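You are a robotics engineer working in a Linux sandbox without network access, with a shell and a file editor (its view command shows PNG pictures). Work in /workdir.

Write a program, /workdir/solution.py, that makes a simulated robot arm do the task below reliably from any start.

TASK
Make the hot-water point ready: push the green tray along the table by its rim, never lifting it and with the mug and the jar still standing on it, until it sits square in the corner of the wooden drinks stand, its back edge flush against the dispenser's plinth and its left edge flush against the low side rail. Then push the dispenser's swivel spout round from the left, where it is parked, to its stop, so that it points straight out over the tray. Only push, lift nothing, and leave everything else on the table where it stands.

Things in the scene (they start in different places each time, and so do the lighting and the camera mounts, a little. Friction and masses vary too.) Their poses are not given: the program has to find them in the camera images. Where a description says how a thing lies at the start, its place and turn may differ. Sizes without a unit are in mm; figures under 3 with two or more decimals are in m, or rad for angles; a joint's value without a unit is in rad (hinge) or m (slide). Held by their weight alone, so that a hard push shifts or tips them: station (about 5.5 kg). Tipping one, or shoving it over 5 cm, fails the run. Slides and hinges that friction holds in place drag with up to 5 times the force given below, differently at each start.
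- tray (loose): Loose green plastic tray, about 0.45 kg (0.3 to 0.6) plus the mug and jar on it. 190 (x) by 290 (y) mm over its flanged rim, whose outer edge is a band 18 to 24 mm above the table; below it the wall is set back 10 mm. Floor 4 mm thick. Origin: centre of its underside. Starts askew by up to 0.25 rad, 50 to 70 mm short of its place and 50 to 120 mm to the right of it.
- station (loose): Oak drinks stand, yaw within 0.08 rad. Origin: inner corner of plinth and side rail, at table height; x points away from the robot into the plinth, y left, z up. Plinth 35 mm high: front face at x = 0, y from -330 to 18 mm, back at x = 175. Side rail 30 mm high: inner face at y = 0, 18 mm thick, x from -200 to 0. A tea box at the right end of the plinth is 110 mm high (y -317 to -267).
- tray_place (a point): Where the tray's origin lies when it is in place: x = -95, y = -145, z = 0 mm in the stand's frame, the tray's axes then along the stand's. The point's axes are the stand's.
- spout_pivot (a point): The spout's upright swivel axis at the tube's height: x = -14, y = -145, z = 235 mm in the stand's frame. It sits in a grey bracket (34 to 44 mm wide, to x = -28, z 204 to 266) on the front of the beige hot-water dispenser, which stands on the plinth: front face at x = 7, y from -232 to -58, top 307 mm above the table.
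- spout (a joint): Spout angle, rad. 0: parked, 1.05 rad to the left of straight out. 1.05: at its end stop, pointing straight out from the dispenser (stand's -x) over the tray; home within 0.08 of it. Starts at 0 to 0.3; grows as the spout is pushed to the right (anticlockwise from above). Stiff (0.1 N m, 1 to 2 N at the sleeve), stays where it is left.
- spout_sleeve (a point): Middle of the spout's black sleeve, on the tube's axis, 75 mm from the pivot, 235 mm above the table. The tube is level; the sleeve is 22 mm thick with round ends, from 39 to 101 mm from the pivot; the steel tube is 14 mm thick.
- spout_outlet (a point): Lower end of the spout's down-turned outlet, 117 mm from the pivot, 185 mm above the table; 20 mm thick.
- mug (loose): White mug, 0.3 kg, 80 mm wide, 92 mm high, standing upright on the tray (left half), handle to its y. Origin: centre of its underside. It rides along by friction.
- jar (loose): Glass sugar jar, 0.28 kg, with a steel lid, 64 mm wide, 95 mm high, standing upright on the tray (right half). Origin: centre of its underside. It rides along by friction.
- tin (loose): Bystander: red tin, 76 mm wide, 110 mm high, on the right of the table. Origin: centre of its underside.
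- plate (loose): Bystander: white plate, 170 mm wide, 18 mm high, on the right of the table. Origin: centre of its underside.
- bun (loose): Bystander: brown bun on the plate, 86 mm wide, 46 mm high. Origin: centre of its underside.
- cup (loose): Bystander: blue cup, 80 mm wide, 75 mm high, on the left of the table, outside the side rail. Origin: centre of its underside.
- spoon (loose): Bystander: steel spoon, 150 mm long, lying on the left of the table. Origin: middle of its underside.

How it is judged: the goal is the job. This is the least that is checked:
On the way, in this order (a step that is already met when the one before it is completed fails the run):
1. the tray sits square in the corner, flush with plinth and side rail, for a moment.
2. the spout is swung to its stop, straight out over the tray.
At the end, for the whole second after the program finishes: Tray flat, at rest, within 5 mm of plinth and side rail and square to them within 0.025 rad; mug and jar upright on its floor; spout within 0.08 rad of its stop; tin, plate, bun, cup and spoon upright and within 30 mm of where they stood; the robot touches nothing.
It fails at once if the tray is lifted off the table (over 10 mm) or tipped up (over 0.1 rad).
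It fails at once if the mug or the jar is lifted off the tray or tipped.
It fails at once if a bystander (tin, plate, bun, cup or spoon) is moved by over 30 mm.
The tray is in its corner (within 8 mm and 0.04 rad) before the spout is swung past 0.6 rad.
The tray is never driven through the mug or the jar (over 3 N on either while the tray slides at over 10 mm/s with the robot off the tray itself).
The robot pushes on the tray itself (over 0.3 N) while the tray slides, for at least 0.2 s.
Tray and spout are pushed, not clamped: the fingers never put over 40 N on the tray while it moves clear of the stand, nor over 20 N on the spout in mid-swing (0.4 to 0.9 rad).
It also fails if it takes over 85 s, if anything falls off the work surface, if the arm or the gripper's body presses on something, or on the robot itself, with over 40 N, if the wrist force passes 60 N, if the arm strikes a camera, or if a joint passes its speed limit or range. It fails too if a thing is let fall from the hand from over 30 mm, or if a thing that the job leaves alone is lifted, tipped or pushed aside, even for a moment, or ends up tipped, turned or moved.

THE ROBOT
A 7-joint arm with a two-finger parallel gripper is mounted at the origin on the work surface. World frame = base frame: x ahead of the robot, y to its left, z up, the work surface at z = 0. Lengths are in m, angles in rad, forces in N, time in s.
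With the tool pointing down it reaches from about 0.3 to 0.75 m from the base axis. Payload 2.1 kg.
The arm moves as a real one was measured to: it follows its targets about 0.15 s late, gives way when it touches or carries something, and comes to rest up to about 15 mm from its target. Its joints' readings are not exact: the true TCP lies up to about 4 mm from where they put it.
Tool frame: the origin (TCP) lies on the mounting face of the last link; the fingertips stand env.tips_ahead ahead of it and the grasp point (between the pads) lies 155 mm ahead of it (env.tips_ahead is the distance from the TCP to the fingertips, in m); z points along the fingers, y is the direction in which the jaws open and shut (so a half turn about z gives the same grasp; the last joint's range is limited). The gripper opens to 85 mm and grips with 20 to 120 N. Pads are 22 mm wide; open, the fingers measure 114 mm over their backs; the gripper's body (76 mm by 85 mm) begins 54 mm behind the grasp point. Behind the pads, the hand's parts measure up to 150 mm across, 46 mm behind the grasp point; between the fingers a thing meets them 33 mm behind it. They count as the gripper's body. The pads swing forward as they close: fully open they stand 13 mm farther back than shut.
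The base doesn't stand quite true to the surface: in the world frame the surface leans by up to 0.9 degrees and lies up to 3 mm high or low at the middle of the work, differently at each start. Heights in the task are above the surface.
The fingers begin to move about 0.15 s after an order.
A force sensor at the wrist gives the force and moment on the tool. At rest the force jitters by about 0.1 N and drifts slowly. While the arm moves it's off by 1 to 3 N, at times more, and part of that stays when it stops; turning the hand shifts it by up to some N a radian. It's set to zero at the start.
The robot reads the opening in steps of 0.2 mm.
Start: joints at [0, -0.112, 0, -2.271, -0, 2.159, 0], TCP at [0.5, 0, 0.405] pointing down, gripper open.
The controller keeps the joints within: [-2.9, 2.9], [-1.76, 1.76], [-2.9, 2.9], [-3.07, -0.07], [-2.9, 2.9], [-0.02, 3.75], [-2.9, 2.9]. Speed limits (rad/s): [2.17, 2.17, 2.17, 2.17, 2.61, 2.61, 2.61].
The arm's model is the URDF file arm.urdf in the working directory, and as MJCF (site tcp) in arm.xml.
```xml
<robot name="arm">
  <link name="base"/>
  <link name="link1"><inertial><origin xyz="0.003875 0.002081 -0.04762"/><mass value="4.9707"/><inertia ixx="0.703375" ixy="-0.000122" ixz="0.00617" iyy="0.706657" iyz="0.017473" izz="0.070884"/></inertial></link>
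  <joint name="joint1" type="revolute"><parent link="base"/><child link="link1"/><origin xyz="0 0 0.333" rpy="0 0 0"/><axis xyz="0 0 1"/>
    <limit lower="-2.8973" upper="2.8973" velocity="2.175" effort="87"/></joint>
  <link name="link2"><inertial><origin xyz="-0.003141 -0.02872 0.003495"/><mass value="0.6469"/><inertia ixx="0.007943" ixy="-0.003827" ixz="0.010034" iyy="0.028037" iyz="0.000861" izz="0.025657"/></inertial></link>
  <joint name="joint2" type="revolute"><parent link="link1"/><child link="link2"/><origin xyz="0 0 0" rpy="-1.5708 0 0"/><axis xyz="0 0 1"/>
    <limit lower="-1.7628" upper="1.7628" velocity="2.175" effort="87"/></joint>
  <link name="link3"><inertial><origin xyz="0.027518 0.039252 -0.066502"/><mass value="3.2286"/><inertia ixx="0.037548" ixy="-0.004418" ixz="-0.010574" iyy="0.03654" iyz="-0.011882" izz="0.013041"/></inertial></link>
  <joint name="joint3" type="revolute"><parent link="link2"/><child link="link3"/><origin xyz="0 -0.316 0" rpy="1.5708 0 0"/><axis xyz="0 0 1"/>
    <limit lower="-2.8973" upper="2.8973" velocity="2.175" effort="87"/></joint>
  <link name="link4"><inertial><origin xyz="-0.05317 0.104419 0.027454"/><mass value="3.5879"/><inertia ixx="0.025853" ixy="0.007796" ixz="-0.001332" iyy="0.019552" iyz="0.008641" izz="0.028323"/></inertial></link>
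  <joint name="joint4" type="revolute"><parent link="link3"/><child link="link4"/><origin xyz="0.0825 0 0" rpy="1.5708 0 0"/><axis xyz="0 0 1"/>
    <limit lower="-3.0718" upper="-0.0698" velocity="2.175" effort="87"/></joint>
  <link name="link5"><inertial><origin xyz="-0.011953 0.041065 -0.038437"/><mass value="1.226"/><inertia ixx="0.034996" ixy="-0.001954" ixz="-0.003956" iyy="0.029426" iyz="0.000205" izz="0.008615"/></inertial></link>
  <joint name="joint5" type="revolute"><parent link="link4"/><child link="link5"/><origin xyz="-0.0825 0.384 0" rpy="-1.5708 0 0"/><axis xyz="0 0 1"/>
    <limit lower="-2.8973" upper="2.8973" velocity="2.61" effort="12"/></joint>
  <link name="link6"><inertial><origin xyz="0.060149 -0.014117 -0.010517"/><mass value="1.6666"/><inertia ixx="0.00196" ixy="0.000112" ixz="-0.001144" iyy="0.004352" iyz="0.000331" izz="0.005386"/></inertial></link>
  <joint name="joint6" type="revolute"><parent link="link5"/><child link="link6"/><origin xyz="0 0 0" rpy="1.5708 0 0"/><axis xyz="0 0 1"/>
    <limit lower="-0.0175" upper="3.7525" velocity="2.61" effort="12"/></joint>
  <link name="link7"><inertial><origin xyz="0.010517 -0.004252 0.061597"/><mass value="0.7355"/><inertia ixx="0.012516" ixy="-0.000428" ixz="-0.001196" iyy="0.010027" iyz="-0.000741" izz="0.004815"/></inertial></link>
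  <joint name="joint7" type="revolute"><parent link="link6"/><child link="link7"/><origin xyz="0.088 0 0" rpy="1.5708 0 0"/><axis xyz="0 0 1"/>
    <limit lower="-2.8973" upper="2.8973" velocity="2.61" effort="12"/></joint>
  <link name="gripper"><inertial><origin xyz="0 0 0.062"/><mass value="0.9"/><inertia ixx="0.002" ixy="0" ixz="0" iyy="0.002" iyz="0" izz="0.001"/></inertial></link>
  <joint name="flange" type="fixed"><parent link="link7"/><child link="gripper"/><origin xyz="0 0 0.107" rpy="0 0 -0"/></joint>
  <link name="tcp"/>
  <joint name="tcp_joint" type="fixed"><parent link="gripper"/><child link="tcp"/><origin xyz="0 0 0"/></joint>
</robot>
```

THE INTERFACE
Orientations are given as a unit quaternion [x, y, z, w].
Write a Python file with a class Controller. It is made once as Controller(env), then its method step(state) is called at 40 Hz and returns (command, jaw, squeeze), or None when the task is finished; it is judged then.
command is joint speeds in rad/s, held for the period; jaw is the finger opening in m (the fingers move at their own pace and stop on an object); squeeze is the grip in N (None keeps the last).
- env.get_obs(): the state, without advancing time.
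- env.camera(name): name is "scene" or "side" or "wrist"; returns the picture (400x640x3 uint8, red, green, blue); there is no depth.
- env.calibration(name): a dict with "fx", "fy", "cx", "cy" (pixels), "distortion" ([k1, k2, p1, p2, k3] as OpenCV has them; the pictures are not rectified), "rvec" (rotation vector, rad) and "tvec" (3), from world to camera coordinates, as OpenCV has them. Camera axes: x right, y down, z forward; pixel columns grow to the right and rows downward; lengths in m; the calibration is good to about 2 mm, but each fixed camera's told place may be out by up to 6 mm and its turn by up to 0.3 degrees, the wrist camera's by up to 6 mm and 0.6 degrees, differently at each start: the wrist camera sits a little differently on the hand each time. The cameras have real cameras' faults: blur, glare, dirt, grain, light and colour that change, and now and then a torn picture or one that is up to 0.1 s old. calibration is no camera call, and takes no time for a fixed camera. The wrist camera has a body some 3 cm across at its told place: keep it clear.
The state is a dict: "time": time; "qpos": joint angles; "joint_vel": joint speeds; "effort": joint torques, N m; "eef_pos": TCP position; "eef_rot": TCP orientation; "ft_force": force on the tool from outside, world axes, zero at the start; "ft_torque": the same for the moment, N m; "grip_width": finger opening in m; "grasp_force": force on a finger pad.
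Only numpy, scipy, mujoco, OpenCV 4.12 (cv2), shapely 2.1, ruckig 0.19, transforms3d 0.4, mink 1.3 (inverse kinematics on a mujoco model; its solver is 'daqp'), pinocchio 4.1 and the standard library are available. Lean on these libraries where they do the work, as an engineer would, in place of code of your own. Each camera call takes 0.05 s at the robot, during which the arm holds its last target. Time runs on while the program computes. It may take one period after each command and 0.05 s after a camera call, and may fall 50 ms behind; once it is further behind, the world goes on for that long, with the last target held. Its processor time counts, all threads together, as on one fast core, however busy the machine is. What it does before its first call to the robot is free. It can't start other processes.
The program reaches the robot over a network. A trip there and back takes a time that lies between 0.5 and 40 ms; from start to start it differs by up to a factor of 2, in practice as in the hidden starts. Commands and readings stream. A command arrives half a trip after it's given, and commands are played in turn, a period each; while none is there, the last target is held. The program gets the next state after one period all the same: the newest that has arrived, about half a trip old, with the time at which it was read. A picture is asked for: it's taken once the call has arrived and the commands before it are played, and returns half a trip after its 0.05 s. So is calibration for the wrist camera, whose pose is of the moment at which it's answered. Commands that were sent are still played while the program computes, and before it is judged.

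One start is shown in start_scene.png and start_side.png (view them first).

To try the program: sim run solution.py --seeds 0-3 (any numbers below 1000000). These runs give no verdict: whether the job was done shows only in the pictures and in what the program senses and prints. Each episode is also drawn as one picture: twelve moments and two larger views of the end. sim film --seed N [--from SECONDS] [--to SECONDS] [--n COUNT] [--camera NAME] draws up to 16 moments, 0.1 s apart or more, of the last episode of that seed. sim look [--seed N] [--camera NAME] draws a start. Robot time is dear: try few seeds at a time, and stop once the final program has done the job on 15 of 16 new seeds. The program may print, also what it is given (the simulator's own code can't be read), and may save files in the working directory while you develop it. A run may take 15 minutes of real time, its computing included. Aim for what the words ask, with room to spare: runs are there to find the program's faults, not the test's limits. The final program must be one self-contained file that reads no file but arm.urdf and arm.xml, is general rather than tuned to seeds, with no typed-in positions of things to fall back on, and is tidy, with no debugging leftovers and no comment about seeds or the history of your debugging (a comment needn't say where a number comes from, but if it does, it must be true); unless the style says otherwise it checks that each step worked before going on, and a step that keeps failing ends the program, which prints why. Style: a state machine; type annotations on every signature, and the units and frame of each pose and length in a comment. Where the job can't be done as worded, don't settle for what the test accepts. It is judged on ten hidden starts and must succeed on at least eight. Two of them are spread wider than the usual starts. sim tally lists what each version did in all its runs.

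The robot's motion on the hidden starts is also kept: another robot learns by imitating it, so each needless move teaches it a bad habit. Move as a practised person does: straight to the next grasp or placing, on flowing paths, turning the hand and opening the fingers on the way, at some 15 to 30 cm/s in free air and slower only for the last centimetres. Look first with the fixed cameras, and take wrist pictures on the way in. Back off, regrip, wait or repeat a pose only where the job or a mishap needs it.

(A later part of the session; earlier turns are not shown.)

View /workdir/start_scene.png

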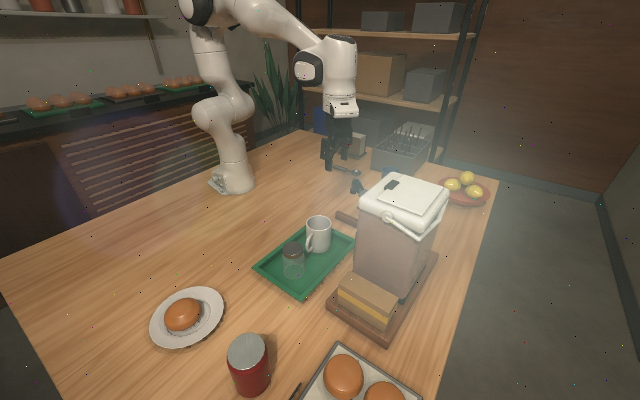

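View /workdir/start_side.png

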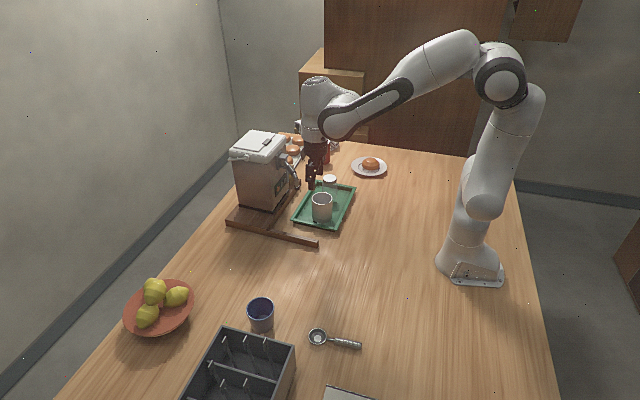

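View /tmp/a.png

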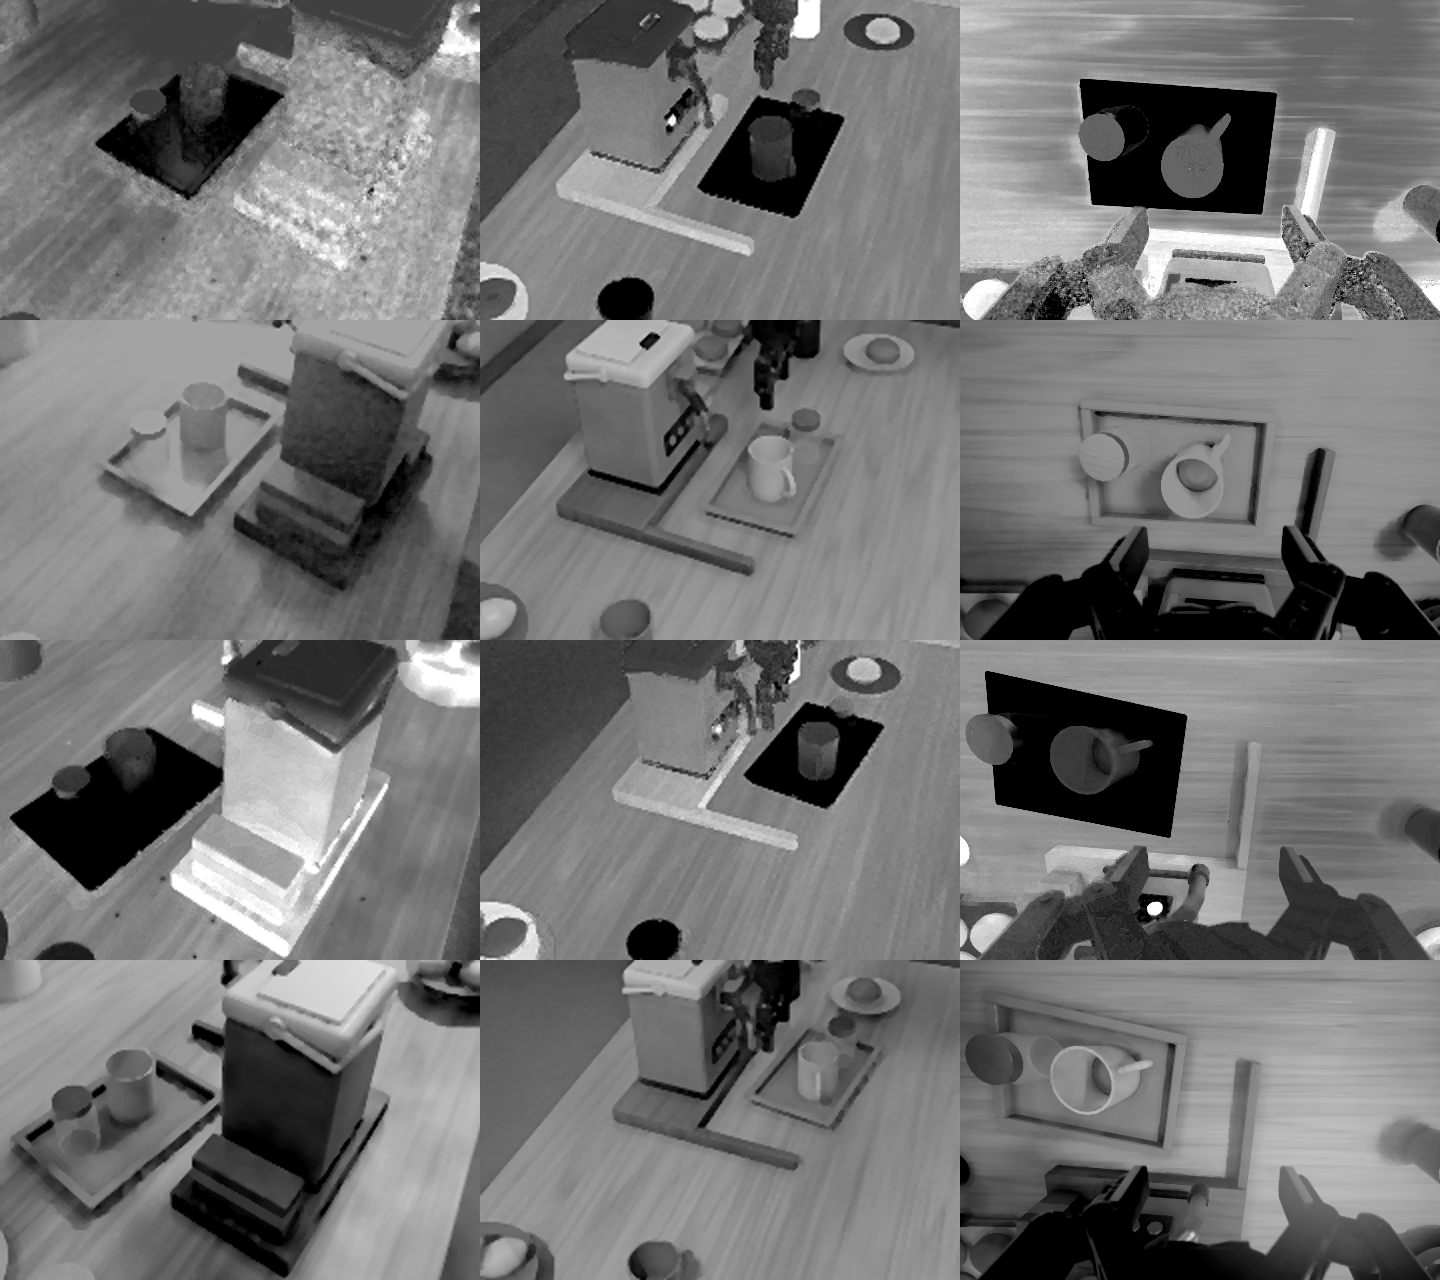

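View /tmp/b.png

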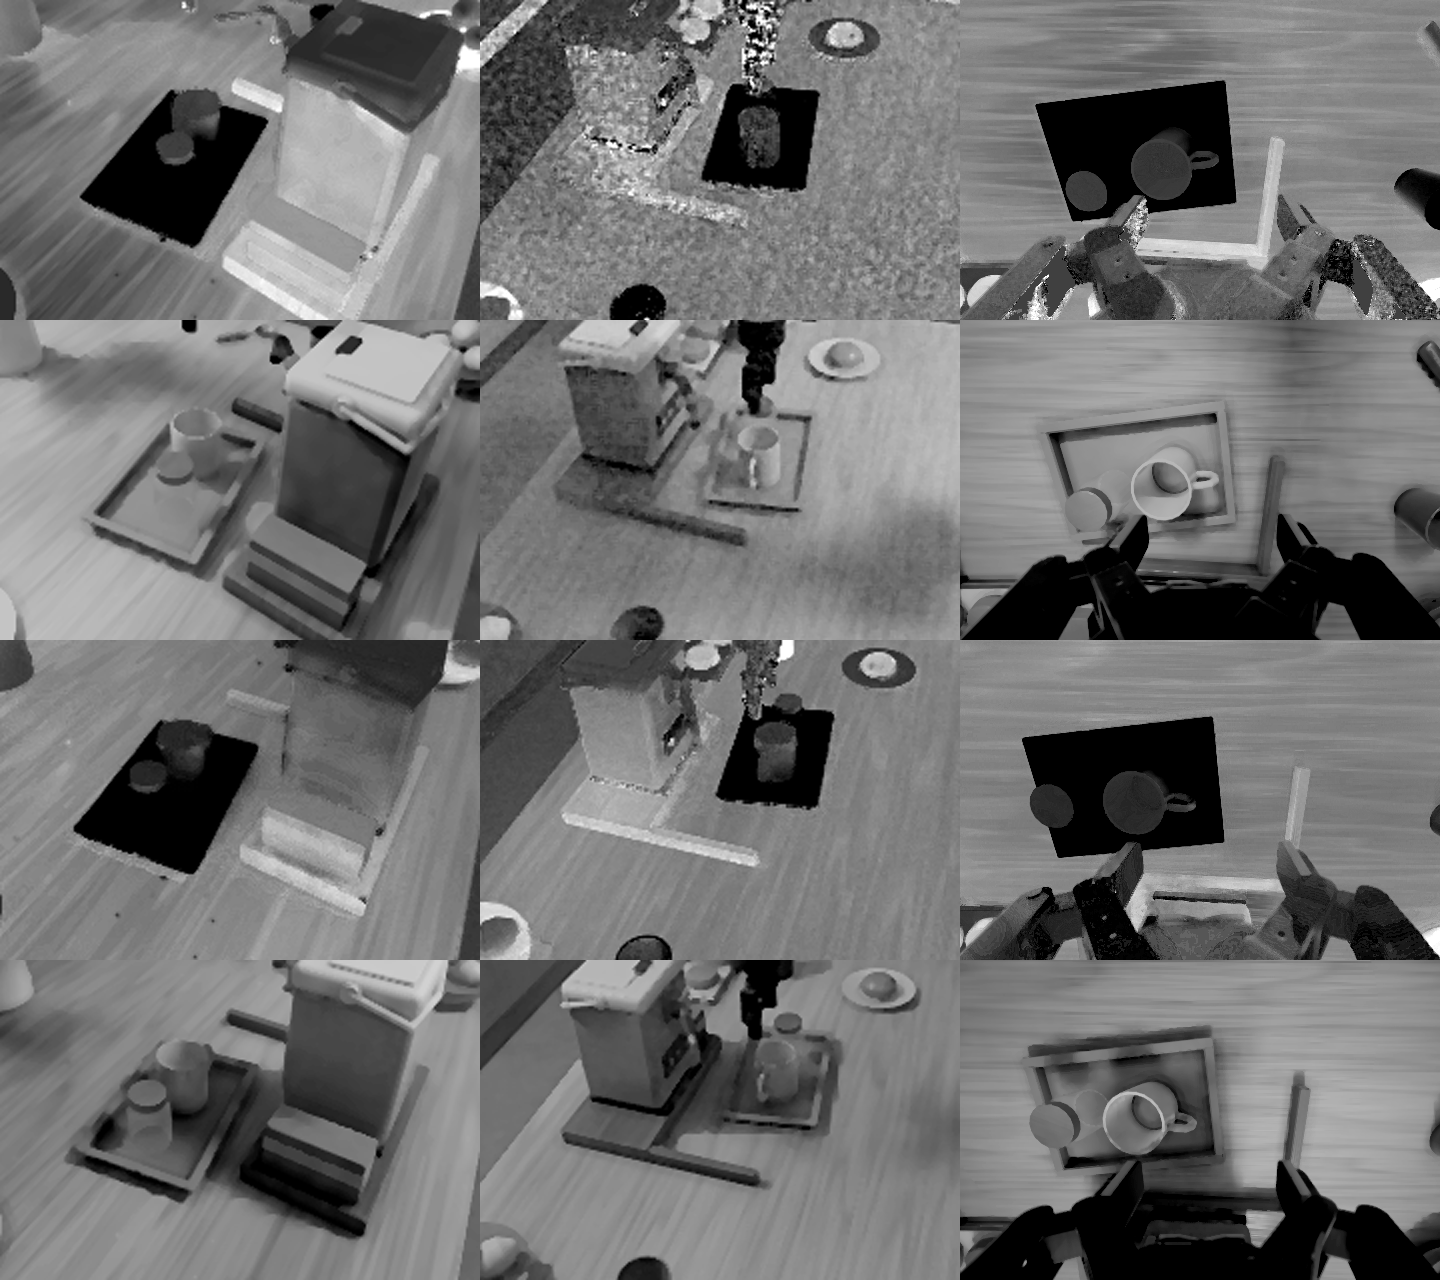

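```bash
cd /workdir; cat > dev/vision.py <<'E'
from __future__ import annotations

from dataclasses import dataclass, field, replace
from itertools import product
from typing import Any, Callable

import cv2
import numpy as np
from numpy.typing import NDArray
from scipy.ndimage import gaussian_filter1d
from scipy.optimize import least_squares

cv2.setNumThreads(1)
Array = NDArray[np.float64]

# ---------------------------------------------------------------- the things
# Boxes are (low corner, high corner) in m, in the frame of the thing they belong to.
TRAY_HALF = np.array([0.095, 0.145])  # m, half the size over the rim, tray frame
RIM_TOP = 0.024  # m above the table
TRAY_BOXES = np.array([[[-0.095, -0.145, 0.018], [0.095, 0.145, 0.024]],  # rim
                       [[-0.085, -0.135, 0.0], [0.085, 0.135, 0.018]]])  # wall
OAK_BOXES = np.array([[[0.0, -0.330, 0.0], [0.175, 0.018, 0.035]],  # plinth
                      [[-0.200, 0.0, 0.0], [0.0, 0.018, 0.030]]])  # side rail
LOAD_BOXES = np.array([[[0.0, -0.242, 0.035], [0.180, -0.048, 0.312]],  # dispenser, with a margin
                       [[0.008, -0.320, 0.035], [0.167, -0.264, 0.113]]])  # tea box, with a margin
TRAY_PLACE = np.array([-0.095, -0.145])  # m, stand frame


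class Mishap(Exception):
    """Something the job cannot go on from; the text says what."""


def rot_z(angle: float) -> Array:
    """Rotation matrix for a turn by angle (rad) about z."""
    c, s = np.cos(angle), np.sin(angle)
    return np.array([[c, -s, 0.0], [s, c, 0.0], [0.0, 0.0, 1.0]])


def rot_vec(vector: Array) -> Array:
    """Rotation matrix for a rotation vector (rad)."""
    return cv2.Rodrigues(np.asarray(vector, float))[0]


@dataclass(frozen=True)
class Frame:
    """A rigid frame in the world: rotation matrix and origin (m)."""
    rot: Array
    pos: Array

    def to_world(self, points: Array) -> Array:
        return points @ self.rot.T + self.pos

    def to_local(self, points: Array) -> Array:
        return (points - self.pos) @ self.rot


@dataclass(frozen=True)
class Layout:
    """Where things stand. Poses are (x m, y m, yaw rad) in the world frame."""
    tray: Array
    stand: Array
    table: Array  # height (m, world z) under `middle`, and its slopes along world x and y
    middle: Array  # m, world xy of the middle of the work

    def frame(self, pose: Array) -> Frame:
        """The frame of a thing that stands on the table at pose."""
        height = self.table[0] + self.table[1:] @ (pose[:2] - self.middle)
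        lean = rot_vec(np.array([self.table[2], -self.table[1], 0.0]))
        return Frame(lean @ rot_z(pose[2]), np.array([pose[0], pose[1], height]))

    def tray_in_stand(self) -> Array:
        """The tray's pose (x m, y m, yaw rad) in the stand's frame."""
        origin = self.frame(self.stand).to_local(self.frame(self.tray).pos)
        return np.array([origin[0], origin[1], self.tray[2] - self.stand[2]])


# -------------------------------------------------------------------- vision
@dataclass
class View:
    """A rectified picture, as contrast maps, with the pose of its camera."""
    green: Array  # high on the tray
    oak: Array  # high on the stand's wood
    dark: Array  # high on black things
    matrix: Array  # pinhole matrix, pixels
    told: Frame  # the camera's frame by its calibration
    doubt: Array  # standard error of that frame: turn (3, rad) and shift (3, m), camera axes
    error: Array = field(default_factory=lambda: np.zeros(6))  # fitted turn and shift, likewise

    @classmethod
    def of(cls, picture: NDArray[np.uint8], cal: dict[str, Any], turn: float, shift: float) -> View:
        """From a picture and its calibration, which is good to turn (rad) and shift (m)."""
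        matrix = np.array([[cal["fx"], 0, cal["cx"]], [0, cal["fy"], cal["cy"]], [0, 0, 1.0]])
        picture = cv2.medianBlur(np.ascontiguousarray(picture), 3)
        if np.any(cal["distortion"]):
            picture = cv2.undistort(picture, matrix, np.asarray(cal["distortion"], float))
        log = np.log(np.arange(256, dtype=np.float32) + 10)
        red, green = cv2.LUT(picture[..., 0], log), cv2.LUT(picture[..., 1], log)
        rot = rot_vec(cal["rvec"]).T
        return cls(green - red, red - 1.15 * green, -red, matrix,
                   Frame(rot, -rot @ np.asarray(cal["tvec"], float)), np.repeat([turn, shift], 3))

    def camera(self, error: Array | None = None) -> Frame:
        error = self.error if error is None else error
        return Frame(self.told.rot @ rot_vec(error[:3]), self.told.to_world(error[3:]))

    def project(self, points: Array, error: Array | None = None) -> Array:
        """Pixels of world points (m)."""
        local = self.camera(error).to_local(points) @ self.matrix.T
        return local[..., :2] / np.maximum(local[..., 2:], 1e-3)


def sample(image: Array, pixels: Array) -> Array:
    """Interpolated values at an (n, m, 2) array of pixels; NaN outside the picture."""
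    return cv2.remap(image, pixels.astype(np.float32), None, cv2.INTER_LINEAR, borderValue=np.nan)


def ray_hits(eye: Array, points: Array, boxes: Array, reach: float) -> NDArray[np.bool_]:
    """Which rays from eye to points meet a box within `reach` times their length (one frame, m)."""
    with np.errstate(divide="ignore", invalid="ignore"):
        t = (boxes[:, :, None] - eye) / (points - eye)
    enter, leave = t.min(axis=1).max(axis=-1), t.max(axis=1).min(axis=-1)
    return ((enter < leave) & (enter < reach) & (leave > 0)).any(axis=0)


@dataclass
class Outline:
    """Points along a thing's outline in one view."""
    view: int
    thing: str  # "tray" or "stand"
    points: Array  # m, the thing's frame
    normals: Array  # outward unit vectors in the picture
    edge: NDArray[np.int_]  # which straight edge each point is on
    found: Array | None = None  # pixels at which the edge was found
    weight: Array | None = None  # 0 where none was found, up to 1


def outline(views: list[View], index: int, thing: str, layout: Layout, alone: bool = False) -> Outline:
    """The part of the thing's silhouette that no modelled thing hides (none but itself if alone)."""
    view, frame = views[index], layout.frame(getattr(layout, thing))
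    boxes = TRAY_BOXES if thing == "tray" else OAK_BOXES
    eye = frame.to_local(view.camera().pos)
    rows = []
    for box, axis, sides in product(boxes, (0, 1), product((0, 1), repeat=2)):
        across = [1 - axis, 2]
        corner, signs = box[sides, across], 2.0 * np.array(sides) - 1
        facing = signs * (eye[across] - corner) > 0
        if facing[0] != facing[1]:
            along = np.arange(box[0, axis] + 0.005, box[1, axis] - 0.003, 0.006)
            row = np.zeros((len(along), 10))
            row[:, axis], row[:, across] = along, corner
            row[:, 3:6][:, across], row[:, 6 + axis], row[:, 9] = signs, 1.0, len(rows)
            rows.append(row)
    points, outward, tangent, edge = np.split(np.vstack(rows), [3, 6, 9], axis=1)
    plane = np.cross(tangent, points - eye)
    plane *= np.sign(np.sum(plane * outward, axis=1, keepdims=True)) / np.linalg.norm(plane, axis=1, keepdims=True)
    beside = points + 0.0005 * plane
    hidden = ray_hits(eye, beside, boxes, np.inf)
    if thing == "stand":
        hidden |= ray_hits(eye, beside, LOAD_BOXES, np.inf)
    if not alone:
        other = layout.frame(layout.stand if thing == "tray" else layout.tray)
        blockers = np.vstack([OAK_BOXES, LOAD_BOXES]) if thing == "tray" else TRAY_BOXES
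        hidden |= ray_hits(other.to_local(view.camera().pos), other.to_local(frame.to_world(points)), blockers, 1.0)
    pixels = view.project(frame.to_world(points))
    run = view.project(frame.to_world(points + 0.001 * tangent)) - pixels
    normals = run[:, ::-1] * [1, -1] / (np.linalg.norm(run, axis=1, keepdims=True) + 1e-9)
    normals *= np.sign(np.sum(normals * (view.project(frame.to_world(beside)) - pixels), axis=1, keepdims=True))
    keep = ~hidden & np.all((pixels > 3) & (pixels < np.array(view.oak.shape[::-1]) - 4), axis=1)
    return Outline(index, thing, points[keep], normals[keep], edge[keep, 0].astype(int))


def find_edges(line: Outline, view: View, layout: Layout, reach: float) -> None:
    """Search up to reach (pixels) across the outline for the step in contrast."""
    image, least = (view.green, 0.06) if line.thing == "tray" else (view.oak, 0.02)
    pixels = view.project(layout.frame(getattr(layout, line.thing)).to_world(line.points))
    offsets = np.arange(-reach - 2, reach + 2.1, 0.5)
    profiles = sample(image, pixels[:, None] + offsets[:, None] * line.normals[:, None])
    slope = np.nan_to_num(-2 * gaussian_filter1d(profiles, 1.6, axis=1, order=1, mode="nearest"))
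    for edge in np.unique(line.edge):
        slope[line.edge == edge] = gaussian_filter1d(slope[line.edge == edge], 1.0, axis=0, mode="nearest")
    peak = 3 + np.argmax(slope[:, 3:-3], axis=1)
    before, top, after = (slope[np.arange(len(peak)), peak + k] for k in (-1, 0, 1))
    shift = 0.25 * np.clip((after - before) / np.maximum(2 * top - before - after, 1e-6), -1, 1)
    line.found = pixels + (offsets[peak] + shift)[:, None] * line.normals
    line.weight = np.clip(top / least - 0.5, 0, 1) * (top >= np.maximum(before, after))


TABLE_DOUBT = np.array([0.002, 0.008, 0.008])  # standard error of Layout.table: m, slope, slope
EDGE_DOUBT = 1.5  # pixels, standard error of one outline point


def refine(views: list[View], layout: Layout, things: tuple[str, ...],
           reaches: tuple[float, ...]) -> tuple[Layout, dict[str, list[float]]]:
    """Fit the things' poses, the table and the cameras' errors to the outlines.

    There is one round for each search reach (pixels). Also returns, for each thing and view, the
    share of the outline that lies on an edge in the picture.
    """
    doubt = np.concatenate([[0.1, 0.1, 0.5] * 2, TABLE_DOUBT] + [view.doubt for view in views])
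    state = np.concatenate([layout.tray, layout.stand, layout.table] + [view.error for view in views])
    prior = np.concatenate([state[:6], np.zeros(len(state) - 6)])

    def unpack(x: Array) -> Layout:
        return replace(layout, tray=x[:3], stand=x[3:6], table=x[6:9])

    def misses(x: Array) -> list[Array]:
        now = unpack(x)
        frames = {thing: now.frame(getattr(now, thing)) for thing in things}
        return [np.sum((views[line.view].project(frames[line.thing].to_world(line.points), x[9 + 6 * line.view:][:6])
                        - line.found) * line.normals, axis=1) for line in lines]

    for reach in reaches:
        lines = [outline(views, i, thing, unpack(state), alone=len(things) == 1)
                 for i in range(len(views)) for thing in things]
        lines = [line for line in lines if len(line.points)]
        if not lines:
            raise Mishap("the work is out of the cameras' sight")
        for line in lines:
            find_edges(line, views[line.view], unpack(state), reach)
        weight = np.concatenate([line.weight for line in lines])
        miss = np.concatenate(misses(state))
        jacobian = np.column_stack([(np.concatenate(misses(state + step)) - miss) / 1e-5
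                                    for step in 1e-5 * np.eye(len(state))])
        change = np.zeros(len(state))
        for scale in np.geomspace(reach, max(reach / 8, 0.6), 8):
            w = weight / (1 + ((miss + jacobian @ change) / scale) ** 2) ** 2 / EDGE_DOUBT ** 2
            change = -np.linalg.solve(jacobian.T * w @ jacobian + np.diag(doubt ** -2.0),
                                      jacobian.T @ (w * miss) + (state - prior) / doubt ** 2)
        state = state + change
        for view, error in zip(views, state[9:].reshape(-1, 6)):
            view.error = error
    support = {thing: [0.0] * len(views) for thing in things}
    for line, miss in zip(lines, misses(state)):
        support[line.thing][line.view] = float(np.mean((np.abs(miss) < 1.2) & (line.weight > 0.3)))
    refine.lines = lines
    return unpack(state), support


def spot_tray(views: list[View]) -> Array:
    """Rough tray pose (x m, y m, yaw rad, world): the green patch on which most views agree."""
    cell = 0.004  # m
    xs, ys = np.arange(0.15, 0.9, cell), np.arange(-0.6, 0.6, cell)  # m, the arm's workspace
    grid = np.stack([*np.meshgrid(xs, ys), np.full((len(ys), len(xs)), RIM_TOP)], axis=-1)
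    votes = np.zeros(grid.shape[:2], np.uint8)
    for view in views:
        green = sample(view.green, view.project(grid))
        votes += green > np.nanmedian(green) + 0.35
    mask = cv2.morphologyEx((votes >= 2).astype(np.uint8), cv2.MORPH_CLOSE, np.ones((3, 3), np.uint8))
    mask = cv2.morphologyEx(mask, cv2.MORPH_OPEN, np.ones((2, 2), np.uint8))
    patches = cv2.findContours(mask, cv2.RETR_EXTERNAL, cv2.CHAIN_APPROX_SIMPLE)[0]
    if not patches:
        raise Mishap("no green tray in the pictures")
    (col, row), size, degrees = cv2.minAreaRect(max(patches, key=cv2.contourArea))
    if np.abs(np.sort(size) * cell - 2 * TRAY_HALF).max() > 0.05:
        raise Mishap("no green patch has the tray's size")
    yaw = (np.radians(degrees) + np.pi / 4) % (np.pi / 2) - np.pi / 4
    return np.array([xs[0] + col * cell, ys[0] + row * cell, yaw])


def spot_stand(views: list[View], layout: Layout) -> Array:
    """Rough stand pose (x m, y m, yaw rad, world): the best outline match beyond and left of the tray."""
    centre = np.append(layout.tray[:2] - TRAY_PLACE + [0.06, 0.085], 0.0)
    guess = replace(layout, stand=centre)
    origin = guess.frame(centre).pos
    shifts = np.array(list(product(np.arange(-0.06, 0.061, 0.005), np.arange(-0.1, 0.101, 0.005), [0.0])))
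    yaws = np.arange(-0.15, 0.151, 0.025)
    score = np.zeros((len(yaws), len(shifts)))
    for index, view in enumerate(views):
        line = outline(views, index, "stand", guess, alone=True)
        points, normals = line.points[::3], line.normals[::3].astype(np.float32)
        if not len(points):
            continue
        smooth = cv2.GaussianBlur(view.oak, (0, 0), 1.3)
        slope = cv2.merge([cv2.Sobel(smooth, -1, 1, 0, scale=-1 / 8), cv2.Sobel(smooth, -1, 0, 1, scale=-1 / 8)])
        camera = view.camera()
        moved = (shifts @ camera.rot @ view.matrix.T).astype(np.float32)
        for k, yaw in enumerate(yaws):
            rays = (camera.to_local(points @ rot_z(yaw).T + origin) @ view.matrix.T).astype(np.float32)
            u, v, depth = (moved[:, i, None] + rays[:, i] for i in range(3))
            found = cv2.remap(slope, u / depth, v / depth, cv2.INTER_LINEAR)
            across = found[..., 0] * normals[:, 0] + found[..., 1] * normals[:, 1]
            score[k] += np.clip(across, -0.03, 0.03).sum(axis=1)
    k, j = np.unravel_index(np.argmax(score), score.shape)
    return centre + [shifts[j, 0], shifts[j, 1], yaws[k]]


def survey(views: list[View]) -> tuple[Layout, dict]:
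    """Find the tray and the stand with no earlier knowledge."""
    tray = spot_tray(views)
    layout = Layout(tray, np.zeros(3), np.zeros(3), tray[:2] + 0.05)
    layout, _ = refine(views, layout, ("tray",), (12, 5))
    layout = replace(layout, stand=spot_stand(views, layout))
    return refine(views, layout, ("tray", "stand"), (5, 3, 2))
E
cat > dev/tv.py <<'E'
import sys,pickle,time,os
os.environ['OPENBLAS_NUM_THREADS']='1'
sys.path.insert(0,'/workdir/dev')
from vision import *
np.set_printoptions(precision=4,suppress=True,linewidth=170)
rows=[]
for i in range(8):
  d=pickle.load(open(f'/workdir/data/s{i}.pkl','rb'))
  for k in (0,1):
    t=time.process_time()
    V=[View.of(d[n][k],d[n+'_cal'],a,.003) for n,a in (('scene',.003),('side',.003),('wrist',.006))]
    L,sup=survey(V)
    print(i,'%.2fs'%(time.process_time()-t),L.tray,L.stand,L.table,'rel',L.tray_in_stand()-[*TRAY_PLACE,0],{k:np.round(v,2) for k,v in sup.items()})
  print('    ',[v.error*1000//.1/10 for v in V])
  r=[]
  for j,(n,b,s) in enumerate((('scene',(230,170,470,330),2.5),('side',(170,150,410,310),2.5),('wrist',(60,40,540,360),1.25))):
    im=cv2.resize(d[n][1][b[1]:b[3],b[0]:b[2],::-1],None,fx=s,fy=s,interpolation=cv2.INTER_CUBIC)
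    for l in refine.lines:
      if l.view!=j: continue
      p=V[j].project(L.frame(getattr(L,l.thing)).to_world(l.points))
      ok=(np.abs(((p-l.found)*l.normals).sum(1))<1.2)&(l.weight>.3)
      for q,o in zip(p,ok): cv2.circle(im,tuple(np.round((q-b[:2]+.5)*s-.5).astype(int).tolist()),1,(255,255,0) if o else (0,0,255),-1)
    r.append(im)
  rows.append(np.hstack(r))
cv2.imwrite('/tmp/a.png',np.vstack(rows[:4]));cv2.imwrite('/tmp/b.png',np.vstack(rows[4:]))
E
python dev/tv.py
```

View /tmp/a.png

```text
0 0.37s [ 0.5151 -0.0564 -0.061 ] [ 0.6818  0.153  -0.0817] [ 0.0009 -0.0013  0.0003] rel [-0.054  -0.0773  0.0207] {'tray': array([0.71, 0.91, 0.94]), 'stand': array([0.62, 0.99, 0.55])}
0 0.29s [ 0.5153 -0.0568 -0.061 ] [ 0.6816  0.1535 -0.0789] [ 0.001  -0.0025  0.0023] rel [-0.0541 -0.0778  0.0179] {'tray': array([0.71, 0.97, 0.96]), 'stand': array([0.69, 0.99, 0.7 ])}
     [array([-3.1,  0. ,  0.7, -0.3,  3.2, -1.5]), array([ 2.1, -1.4,  0.7, -0.7, -1.1, -2.4]), array([ 4.9,  4.4, -1.5,  1.3, -2.5,  2.1])]
1 0.29s [ 0.5713 -0.0615  0.0931] [0.7146 0.1555 0.0691] [-0.0016  0.     -0.0036] rel [-0.063  -0.0616  0.0239] {'tray': array([0.75, 0.79, 0.83]), 'stand': array([0.87, 0.95, 0.74])}
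1 0.30s [ 0.5714 -0.0615  0.0926] [0.7151 0.1556 0.0688] [-0.0016 -0.0005 -0.0043] rel [-0.0633 -0.0617  0.0238] {'tray': array([0.78, 0.79, 0.83]), 'stand': array([0.81, 0.95, 0.68])}
     [array([-0.2, -0.3,  0.8, -0.9,  0.6, -3.8]), array([ 2.2, -1.4,  0.8, -0.8, -1.5, -2. ]), array([ 0.5,  6.7, -3. ,  2.5, -1.7, -0.3])]
2 0.32s [ 0.4754 -0.1992 -0.1834] [ 0.6461  0.0418 -0.0706] [-0.0019  0.0046  0.0081] rel [-0.0582 -0.1074 -0.1128] {'tray': array([0.77, 0.97, 0.94]), 'stand': array([0.95, 0.96, 0.67])}
2 0.26s [ 0.4754 -0.1992 -0.1837] [ 0.646   0.0418 -0.0706] [-0.0019  0.0046  0.0081] rel [-0.0582 -0.1074 -0.1131] {'tray': array([0.77, 0.97, 0.94]), 'stand': array([0.94, 0.97, 0.68])}
     [array([-1.4,  2.3,  1.6,  1.2,  1.3, -5.5]), array([ 0.7,  3.6,  0. ,  2.4, -0.2, -1.4]), array([ 1.3,  4.1, -9. ,  3.4, -0.8, -1.7])]
3 0.27s [ 0.5314 -0.0453  0.1245] [0.6879 0.1889 0.0088] [-0.0007  0.0136 -0.0001] rel [-0.0636 -0.0878  0.1157] {'tray': array([0.72, 0.85, 0.94]), 'stand': array([1.  , 0.96, 0.64])}
3 0.26s [ 0.5313 -0.0455  0.1245] [0.6871 0.1888 0.0112] [-0.0007  0.0146  0.0007] rel [-0.0634 -0.0875  0.1133] {'tray': array([0.72, 0.84, 0.94]), 'stand': array([1.  , 0.99, 0.63])}
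     [array([ 0.8, -0.2,  1.4, -1.1,  0.2, -4.8]), array([-0.8,  0.4, -0.5,  0.5,  0.9, -3. ]), array([ 3.4,  3.6, -3.6,  1.2, -0.5,  1.8])]
4 0.25s [ 0.5258 -0.1141  0.116 ] [ 0.6997  0.0832 -0.0702] [-0.0012 -0.0015 -0.0044] rel [-0.0646 -0.064   0.1862] {'tray': array([0.92, 0.77, 0.95]), 'stand': array([0.97, 0.74, 0.69])}
4 0.26s [ 0.5257 -0.114   0.1166] [ 0.6994  0.0829 -0.0702] [-0.0012 -0.0019 -0.0047] rel [-0.0645 -0.0637  0.1868] {'tray': array([0.91, 0.77, 0.96]), 'stand': array([0.99, 0.73, 0.7 ])}
     [array([-2.5,  0.4,  0.2,  0.4,  2.7, -3.8]), array([ 1.3,  1.6,  0.7,  1.2, -1. , -1.6]), array([ 0.7,  6.5, -1.4,  3.3, -1.3, -1.7])]
5 0.25s [ 0.4974 -0.1523 -0.2664] [ 0.6668  0.0778 -0.0384] [-0.0014  0.0012  0.0054] rel [-0.0655 -0.0915 -0.2279] {'tray': array([0.62, 0.9 , 0.92]), 'stand': array([0.56, 1.  , 0.75])}
5 0.26s [ 0.4973 -0.1526 -0.2662] [ 0.666   0.0772 -0.0384] [-0.0016 -0.0007  0.0071] rel [-0.0647 -0.0912 -0.2277] {'tray': array([0.67, 0.92, 0.92]), 'stand': array([0.63, 1.  , 0.78])}
     [array([-0.6, -0.7,  2. , -1.3,  0.5, -0.9]), array([ 1. ,  1.4,  1.7,  1.1, -0.4, -2.9]), array([ -2.5,   1.4, -10.6,  -0.2,   2.7,  -1. ])]
6 0.25s [0.4582 0.0153 0.0658] [ 0.6174  0.2285 -0.0232] [ 0.0012 -0.0002 -0.0016] rel [-0.0592 -0.0719  0.089 ] {'tray': array([0.74, 0.77, 1.  ]), 'stand': array([0.64, 0.96, 0.69])}
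6 0.26s [0.458  0.0153 0.0651] [ 0.6174  0.2285 -0.0216] [ 0.0012 -0.0009 -0.0012] rel [-0.0598 -0.0716  0.0867] {'tray': array([0.78, 0.77, 1.  ]), 'stand': array([0.69, 0.9 , 0.72])}
     [array([-1.7,  0. ,  1.2, -0.5,  1.9, -3.2]), array([-0.2,  0.4,  0.1,  0.3,  0.2, -2.5]), array([-0.6,  5.2, -3.4,  1.3, -1.9,  3.7])]
7 0.28s [ 0.5197 -0.1346  0.1037] [ 0.6824  0.122  -0.0529] [-0.0001  0.0092  0.0055] rel [-0.054  -0.1198  0.1565] {'tray': array([0.92, 0.77, 0.91]), 'stand': array([0.82, 0.93, 0.52])}
7 0.27s [ 0.5198 -0.1346  0.1034] [ 0.6825  0.1221 -0.052 ] [-0.0001  0.0087  0.0056] rel [-0.0542 -0.1198  0.1554] {'tray': array([0.92, 0.78, 0.91]), 'stand': array([0.85, 0.93, 0.5 ])}
     [array([-1.8, -0.2,  0.8, -0.4,  2.1, -4.8]), array([ 0.5,  2. ,  0.4,  1.3, -0.1, -2.5]), array([ 4.5,  4.2, -4.2,  3.1, -1.1,  1.8])]
```

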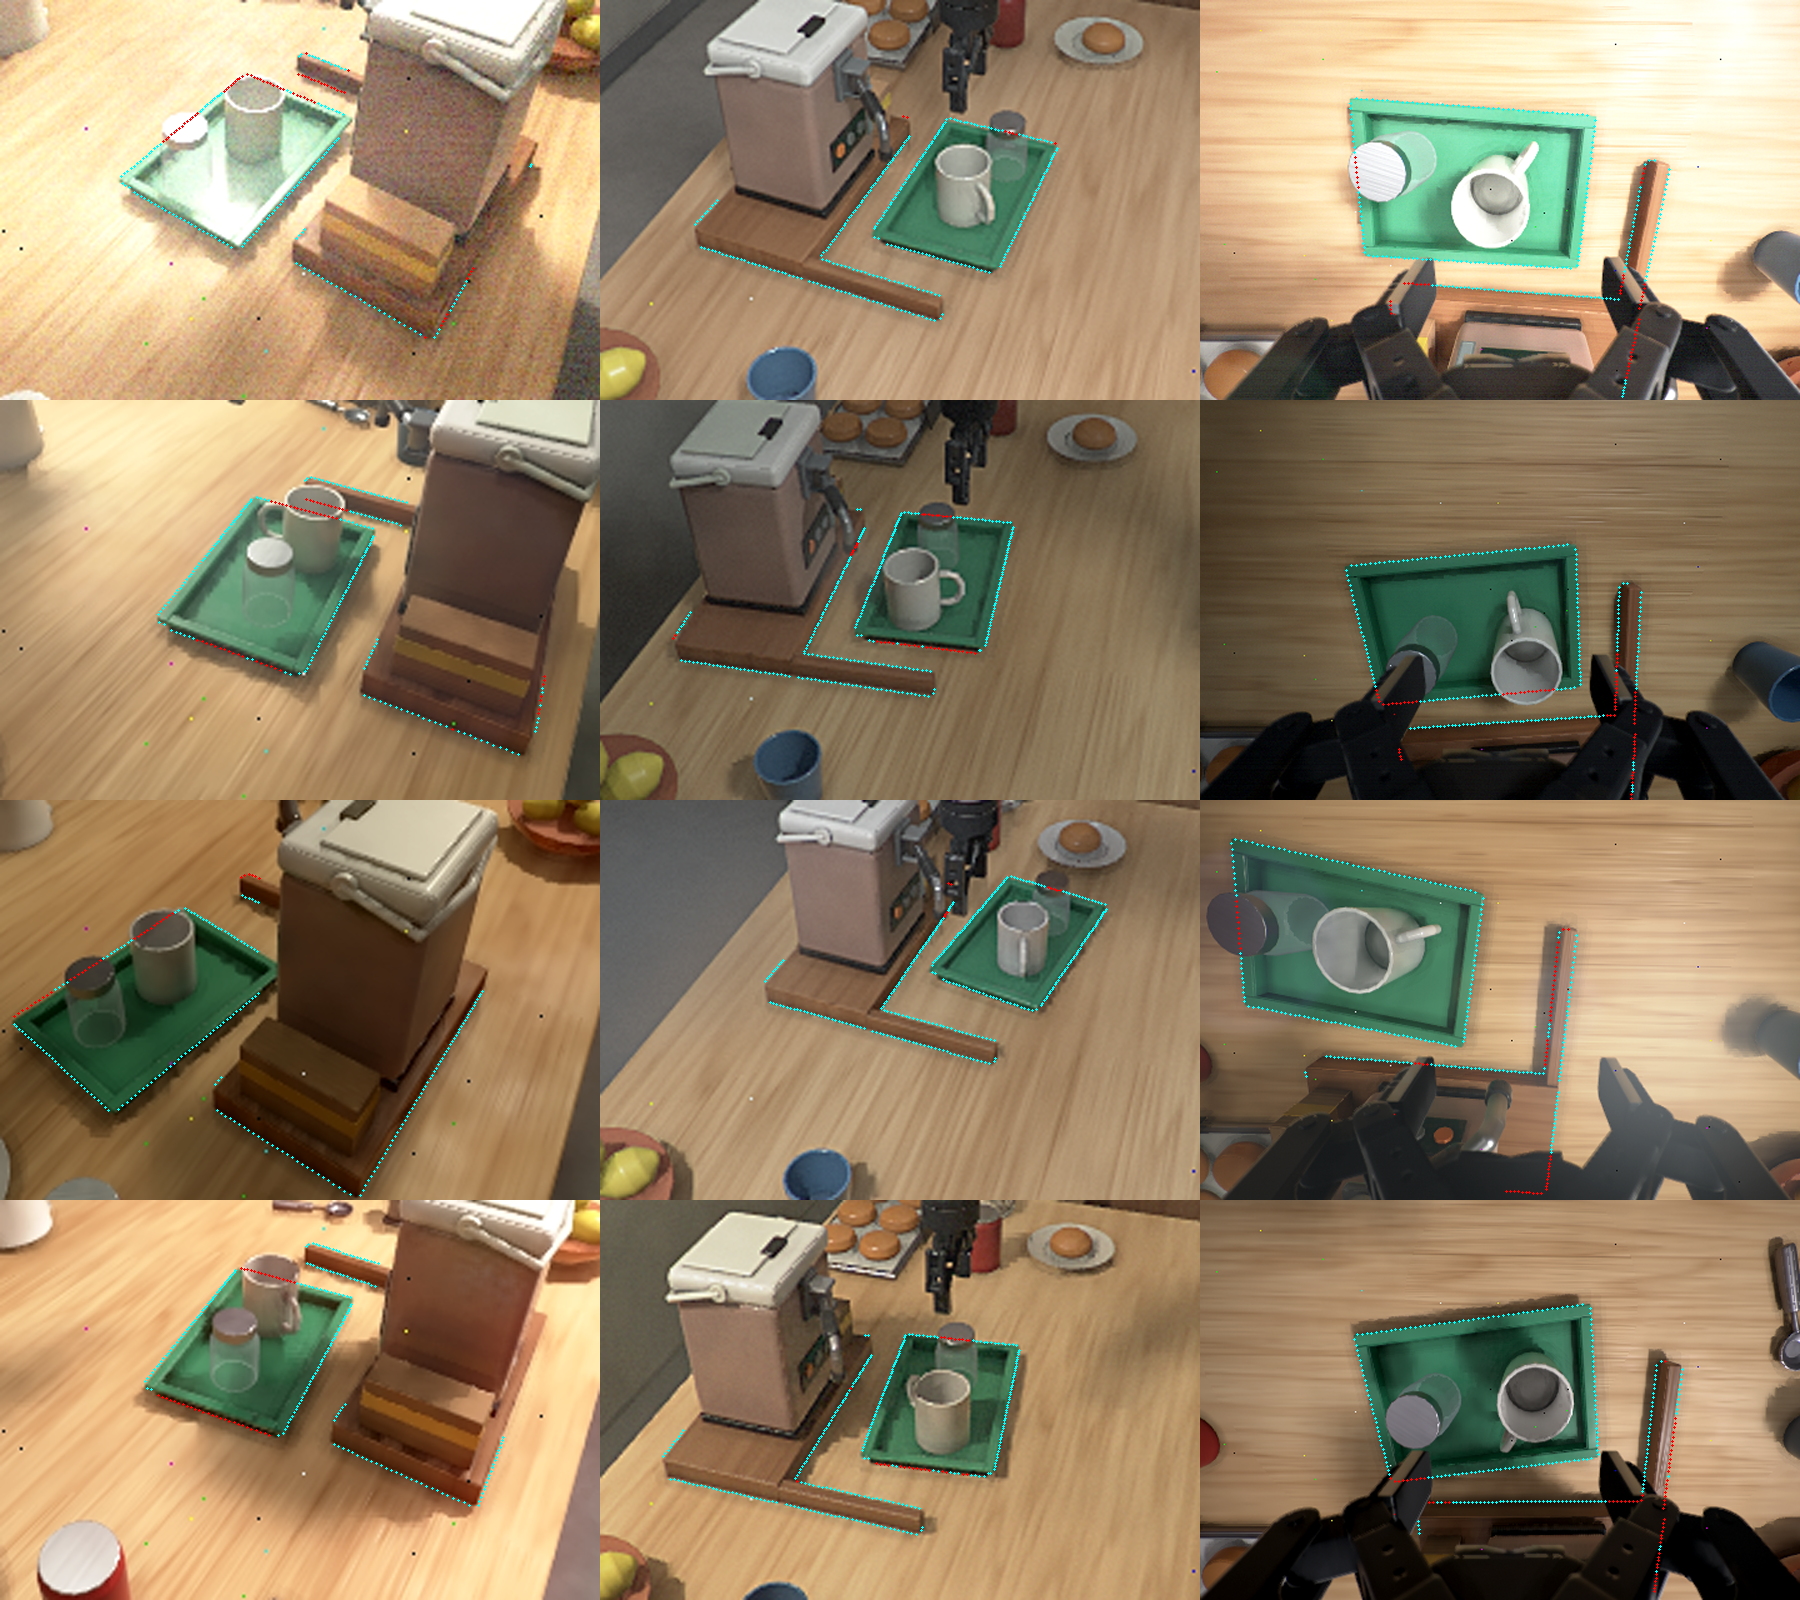

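```bash
cd /workdir; sed -i 's/for box, axis, sides in product(boxes, (0, 1)/for box, axis, sides in product(boxes[:1] if thing == "tray" else boxes, (0, 1)/' dev/vision.py; python dev/tv.py | grep -v rel
cat > dev/pushsim.py <<'E'
# own planar test of the corner push: spring-driven hand with two pads
import mujoco, numpy as np, sys
from multiprocessing import Pool
def R(a): return np.array([[np.cos(a),-np.sin(a)],[np.sin(a),np.cos(a)]])
def handpose(p,yaw,head,gap=.085):
    # corner between the pads; head = push heading in tray frame
    a_near=gap*np.cos(head); a_right=gap*np.sin(head)
    mid=np.array([-.095+a_right/2,-.145+a_near/2])-.011*np.array([np.cos(head),np.sin(head)])
    return np.r_[p+R(yaw)@mid,yaw+head]
def run(a):
    seed,head,lead,over=a
    r=np.random.default_rng(seed)
    mt,mw,mf=r.uniform(.25,.7),r.uniform(.25,.8),r.uniform(.5,1.2)
    p0=np.array([-.095-r.uniform(.045,.075),-.145-r.uniform(.04,.135)]);y0=r.uniform(-.28,.28)
    e=np.r_[r.normal(0,.003,2),0]
    h0=handpose(p0,y0,head)+e; h1=handpose(np.array([-.095,-.145]),0,head)+e
    s=h0.copy(); s[:2]-=.015*np.array([np.cos(h0[2]),np.sin(h0[2])])
    xml=f'''<mujoco><option timestep=".002" cone="elliptic" impratio="5" integrator="implicitfast"/><default><geom contype="0" conaffinity="0"/></default><worldbody>
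    <geom name="t" type="plane" size="1 1 .1"/>
    <geom name="p" type="box" pos=".0875 -.156 .0175" size=".0875 .174 .0175"/><geom name="r" type="box" pos="-.1 .009 .015" size=".1 .009 .015"/>
    <body pos="{p0[0]} {p0[1]} 0" euler="0 0 {np.degrees(y0)}"><freejoint/><geom name="b" type="box" pos="0 0 .002" size=".085 .135 .002" mass="{r.uniform(.3,.6)}"/>
    <geom name="f" type="box" pos="0 0 .021" size=".095 .145 .003" mass=".01"/>
    <geom type="cylinder" size=".04 .046" pos="{r.uniform(-.025,.025)} .05 .05" mass=".3"/><geom type="cylinder" size=".03 .046" pos="{r.uniform(-.03,.03)} -.07 .05" mass=".28"/></body>
    <body gravcomp="1"><joint type="slide" axis="1 0 0" damping="150"/><joint type="slide" axis="0 1 0" damping="150"/><joint axis="0 0 1" damping="1"/>
    <geom name="a" type="box" pos="0 .0465 .028" size=".011 .004 .019" mass="2"/><geom name="c" type="box" pos="0 -.0465 .028" size=".011 .004 .019" mass="2"/></body></worldbody>
    <contact><pair geom1="t" geom2="b" friction="{mt} {mt}"/><pair geom1="p" geom2="f" friction="{mw} {mw}"/><pair geom1="r" geom2="f" friction="{mw} {mw}"/>
    <pair geom1="a" geom2="f" friction="{mf} {mf}"/><pair geom1="c" geom2="f" friction="{mf} {mf}"/></contact></mujoco>'''
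    m=mujoco.MjModel.from_xml_string(xml);d=mujoco.MjData(m);d.qpos[7:]=s
    K=np.array([1000,1000,15.]);T=2.;fmax=0;mid=None
    for i in range(int((T+2.)/.002)):
        t=i*.002
        if t<.4: g=s+(h0-s)*t/.4
        elif t<T+.4:
            u=(t-.4)/T; g=h0+(h1-h0)*np.minimum(1,u*np.array([lead[0],lead[1],lead[2]]))
            g[:2]+=np.array([.003,.003])*min(1,u*5)
        else: g=h1+np.r_[np.ones(2)*(.003+over*min(1,(t-T-.4)/1.)),0]-e*min(1,(t-T-.4)/1.)
        f=K*(g-d.qpos[7:]);d.qfrc_applied[6:]=f;mujoco.mj_step(m,d);fmax=max(fmax,np.hypot(*f[:2]))
        if mid is None and t>T+.3: mid=2*np.arctan2(d.qpos[6],d.qpos[3])
    yaw=2*np.arctan2(d.qpos[6],d.qpos[3])
    return [seed,mt,mw,mf,y0,*(p0+[.095,.145])*1000,mid,(d.qpos[0]+.095)*1000,(d.qpos[1]+.145)*1000,yaw,fmax]
if __name__=='__main__':
  np.set_printoptions(precision=3,suppress=True,linewidth=170)
  with Pool(4) as P:
    for over in (.005,.008):
     for head in (.55,.68,.785,.9):
      for lead in ((1,1,1),(1,1,1.5),(1.3,1,1.5),(1,1.3,1.5)):
        o=np.array(P.map(run,[(s,head,lead,over) for s in range(100)]))
        bad=(o[:,8]<-2)|(o[:,9]<-2)|(abs(o[:,10])>.01)
        print(over,head,lead,'bad',bad.sum(),'ccw',(o[:,10]>.01).sum(),'cw',(o[:,10]<-.01).sum(),'x',(o[:,8]<-2).sum(),'y',(o[:,9]<-2).sum(),'fmax',o[:,11].max().round(1))
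E
time python dev/pushsim.py
```

```text
     [array([-3.2,  0.4,  1.1, -0.2,  3.4, -1.3]), array([ 2.8, -1.3,  0. , -0.6, -1.7, -2.6]), array([ 3.5,  5.1, -1.3,  1.4, -2.6,  2.3])]
     [array([-0.2, -0.2,  1.2, -0.7,  0.4, -3.3]), array([ 2.4, -1.4,  0.6, -0.8, -1.7, -1.9]), array([ 0.1,  6.6, -3.1,  2.2, -1.6, -0.2])]
     [array([-1.2,  2.2,  1.6,  1.3,  1.5, -5.6]), array([ 1.4,  4. , -0.6,  2.5, -0.4, -2. ]), array([ 0. ,  4.1, -7.7,  3.3, -0.9, -1.4])]
     [array([ 0.9, -0.1,  1.5, -1. ,  0.1, -4.8]), array([-0.6,  0.5, -0.7,  0.6,  0.7, -3. ]), array([ 3.1,  3.6, -3.4,  1.2, -0.6,  2. ])]
     [array([-2.4,  0.7,  0.6,  0.8,  2.4, -3.1]), array([ 1.5,  1.6,  0.7,  1.2, -1.1, -1.5]), array([ 0.5,  6.6, -2.1,  2.6, -1.3, -1.6])]
     [array([-0.2, -0.7,  1.8, -1.2,  0.2, -0.9]), array([ 1.4,  1.3,  0.5,  0.8, -0.7, -2. ]), array([-4.4,  2.1, -8.1,  0.3,  2.1, -1.2])]
     [array([-1.2,  0.3,  1.6, -0.3,  1.6, -3.2]), array([-0.2,  0.3, -0.1,  0.4,  0.2, -2.5]), array([-1. ,  5.1, -3.8,  1.1, -1.9,  3.8])]
     [array([-1.8,  0.1,  1.3,  0. ,  2. , -3.5]), array([ 0.8,  1.8,  0.1,  1.2, -0.3, -2.6]), array([ 3.3,  4.3, -4. ,  2. , -0.9,  1.8])]
0.005 0.55 (1, 1, 1) bad 34 ccw 25 cw 2 x 25 y 29 fmax 41.2
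0.005 0.55 (1, 1, 1.5) bad 32 ccw 19 cw 3 x 24 y 29 fmax 45.4
0.005 0.55 (1.3, 1, 1.5) bad 30 ccw 19 cw 2 x 17 y 23 fmax 48.3
0.005 0.55 (1, 1.3, 1.5) bad 45 ccw 34 cw 7 x 43 y 34 fmax 43.6
0.005 0.68 (1, 1, 1) bad 41 ccw 37 cw 0 x 35 y 34 fmax 43.8
0.005 0.68 (1, 1, 1.5) bad 42 ccw 33 cw 1 x 30 y 34 fmax 44.8
0.005 0.68 (1.3, 1, 1.5) bad 32 ccw 21 cw 0 x 21 y 30 fmax 46.3
0.005 0.68 (1, 1.3, 1.5) bad 54 ccw 50 cw 1 x 51 y 45 fmax 42.0
0.005 0.785 (1, 1, 1) bad 55 ccw 51 cw 0 x 46 y 44 fmax 43.4
0.005 0.785 (1, 1, 1.5) bad 49 ccw 43 cw 0 x 41 y 43 fmax 44.1
0.005 0.785 (1.3, 1, 1.5) bad 42 ccw 26 cw 0 x 23 y 38 fmax 44.7
0.005 0.785 (1, 1.3, 1.5) bad 61 ccw 59 cw 1 x 59 y 53 fmax 42.9
0.005 0.9 (1, 1, 1) bad 65 ccw 61 cw 0 x 61 y 61 fmax 42.8
0.005 0.9 (1, 1, 1.5) bad 62 ccw 59 cw 0 x 57 y 56 fmax 42.4
0.005 0.9 (1.3, 1, 1.5) bad 56 ccw 41 cw 0 x 39 y 50 fmax 42.4
0.005 0.9 (1, 1.3, 1.5) bad 68 ccw 66 cw 0 x 68 y 61 fmax 41.4
0.008 0.55 (1, 1, 1) bad 28 ccw 24 cw 0 x 24 y 23 fmax 45.2
0.008 0.55 (1, 1, 1.5) bad 23 ccw 18 cw 0 x 20 y 20 fmax 49.3
0.008 0.55 (1.3, 1, 1.5) bad 20 ccw 17 cw 0 x 16 y 16 fmax 52.3
0.008 0.55 (1, 1.3, 1.5) bad 32 ccw 32 cw 0 x 32 y 29 fmax 47.5
0.008 0.68 (1, 1, 1) bad 35 ccw 32 cw 0 x 31 y 32 fmax 47.7
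0.008 0.68 (1, 1, 1.5) bad 32 ccw 28 cw 0 x 27 y 29 fmax 48.7
0.008 0.68 (1.3, 1, 1.5) bad 27 ccw 20 cw 0 x 20 y 26 fmax 50.2
0.008 0.68 (1, 1.3, 1.5) bad 50 ccw 49 cw 0 x 49 y 41 fmax 45.8
0.008 0.785 (1, 1, 1) bad 49 ccw 45 cw 0 x 42 y 43 fmax 47.3
0.008 0.785 (1, 1, 1.5) bad 45 ccw 41 cw 0 x 39 y 43 fmax 47.8
0.008 0.785 (1.3, 1, 1.5) bad 31 ccw 24 cw 0 x 23 y 28 fmax 48.6
0.008 0.785 (1, 1.3, 1.5) bad 56 ccw 56 cw 0 x 55 y 54 fmax 46.7
0.008 0.9 (1, 1, 1) bad 62 ccw 60 cw 0 x 59 y 57 fmax 46.5
0.008 0.9 (1, 1, 1.5) bad 57 ccw 54 cw 0 x 53 y 54 fmax 46.1
0.008 0.9 (1.3, 1, 1.5) bad 45 ccw 39 cw 0 x 37 y 38 fmax 46.2
0.008 0.9 (1, 1.3, 1.5) bad 64 ccw 64 cw 0 x 63 y 60 fmax 45.0

real	3m15.956s
user	11m38.848s
sys	0m0.518s
```

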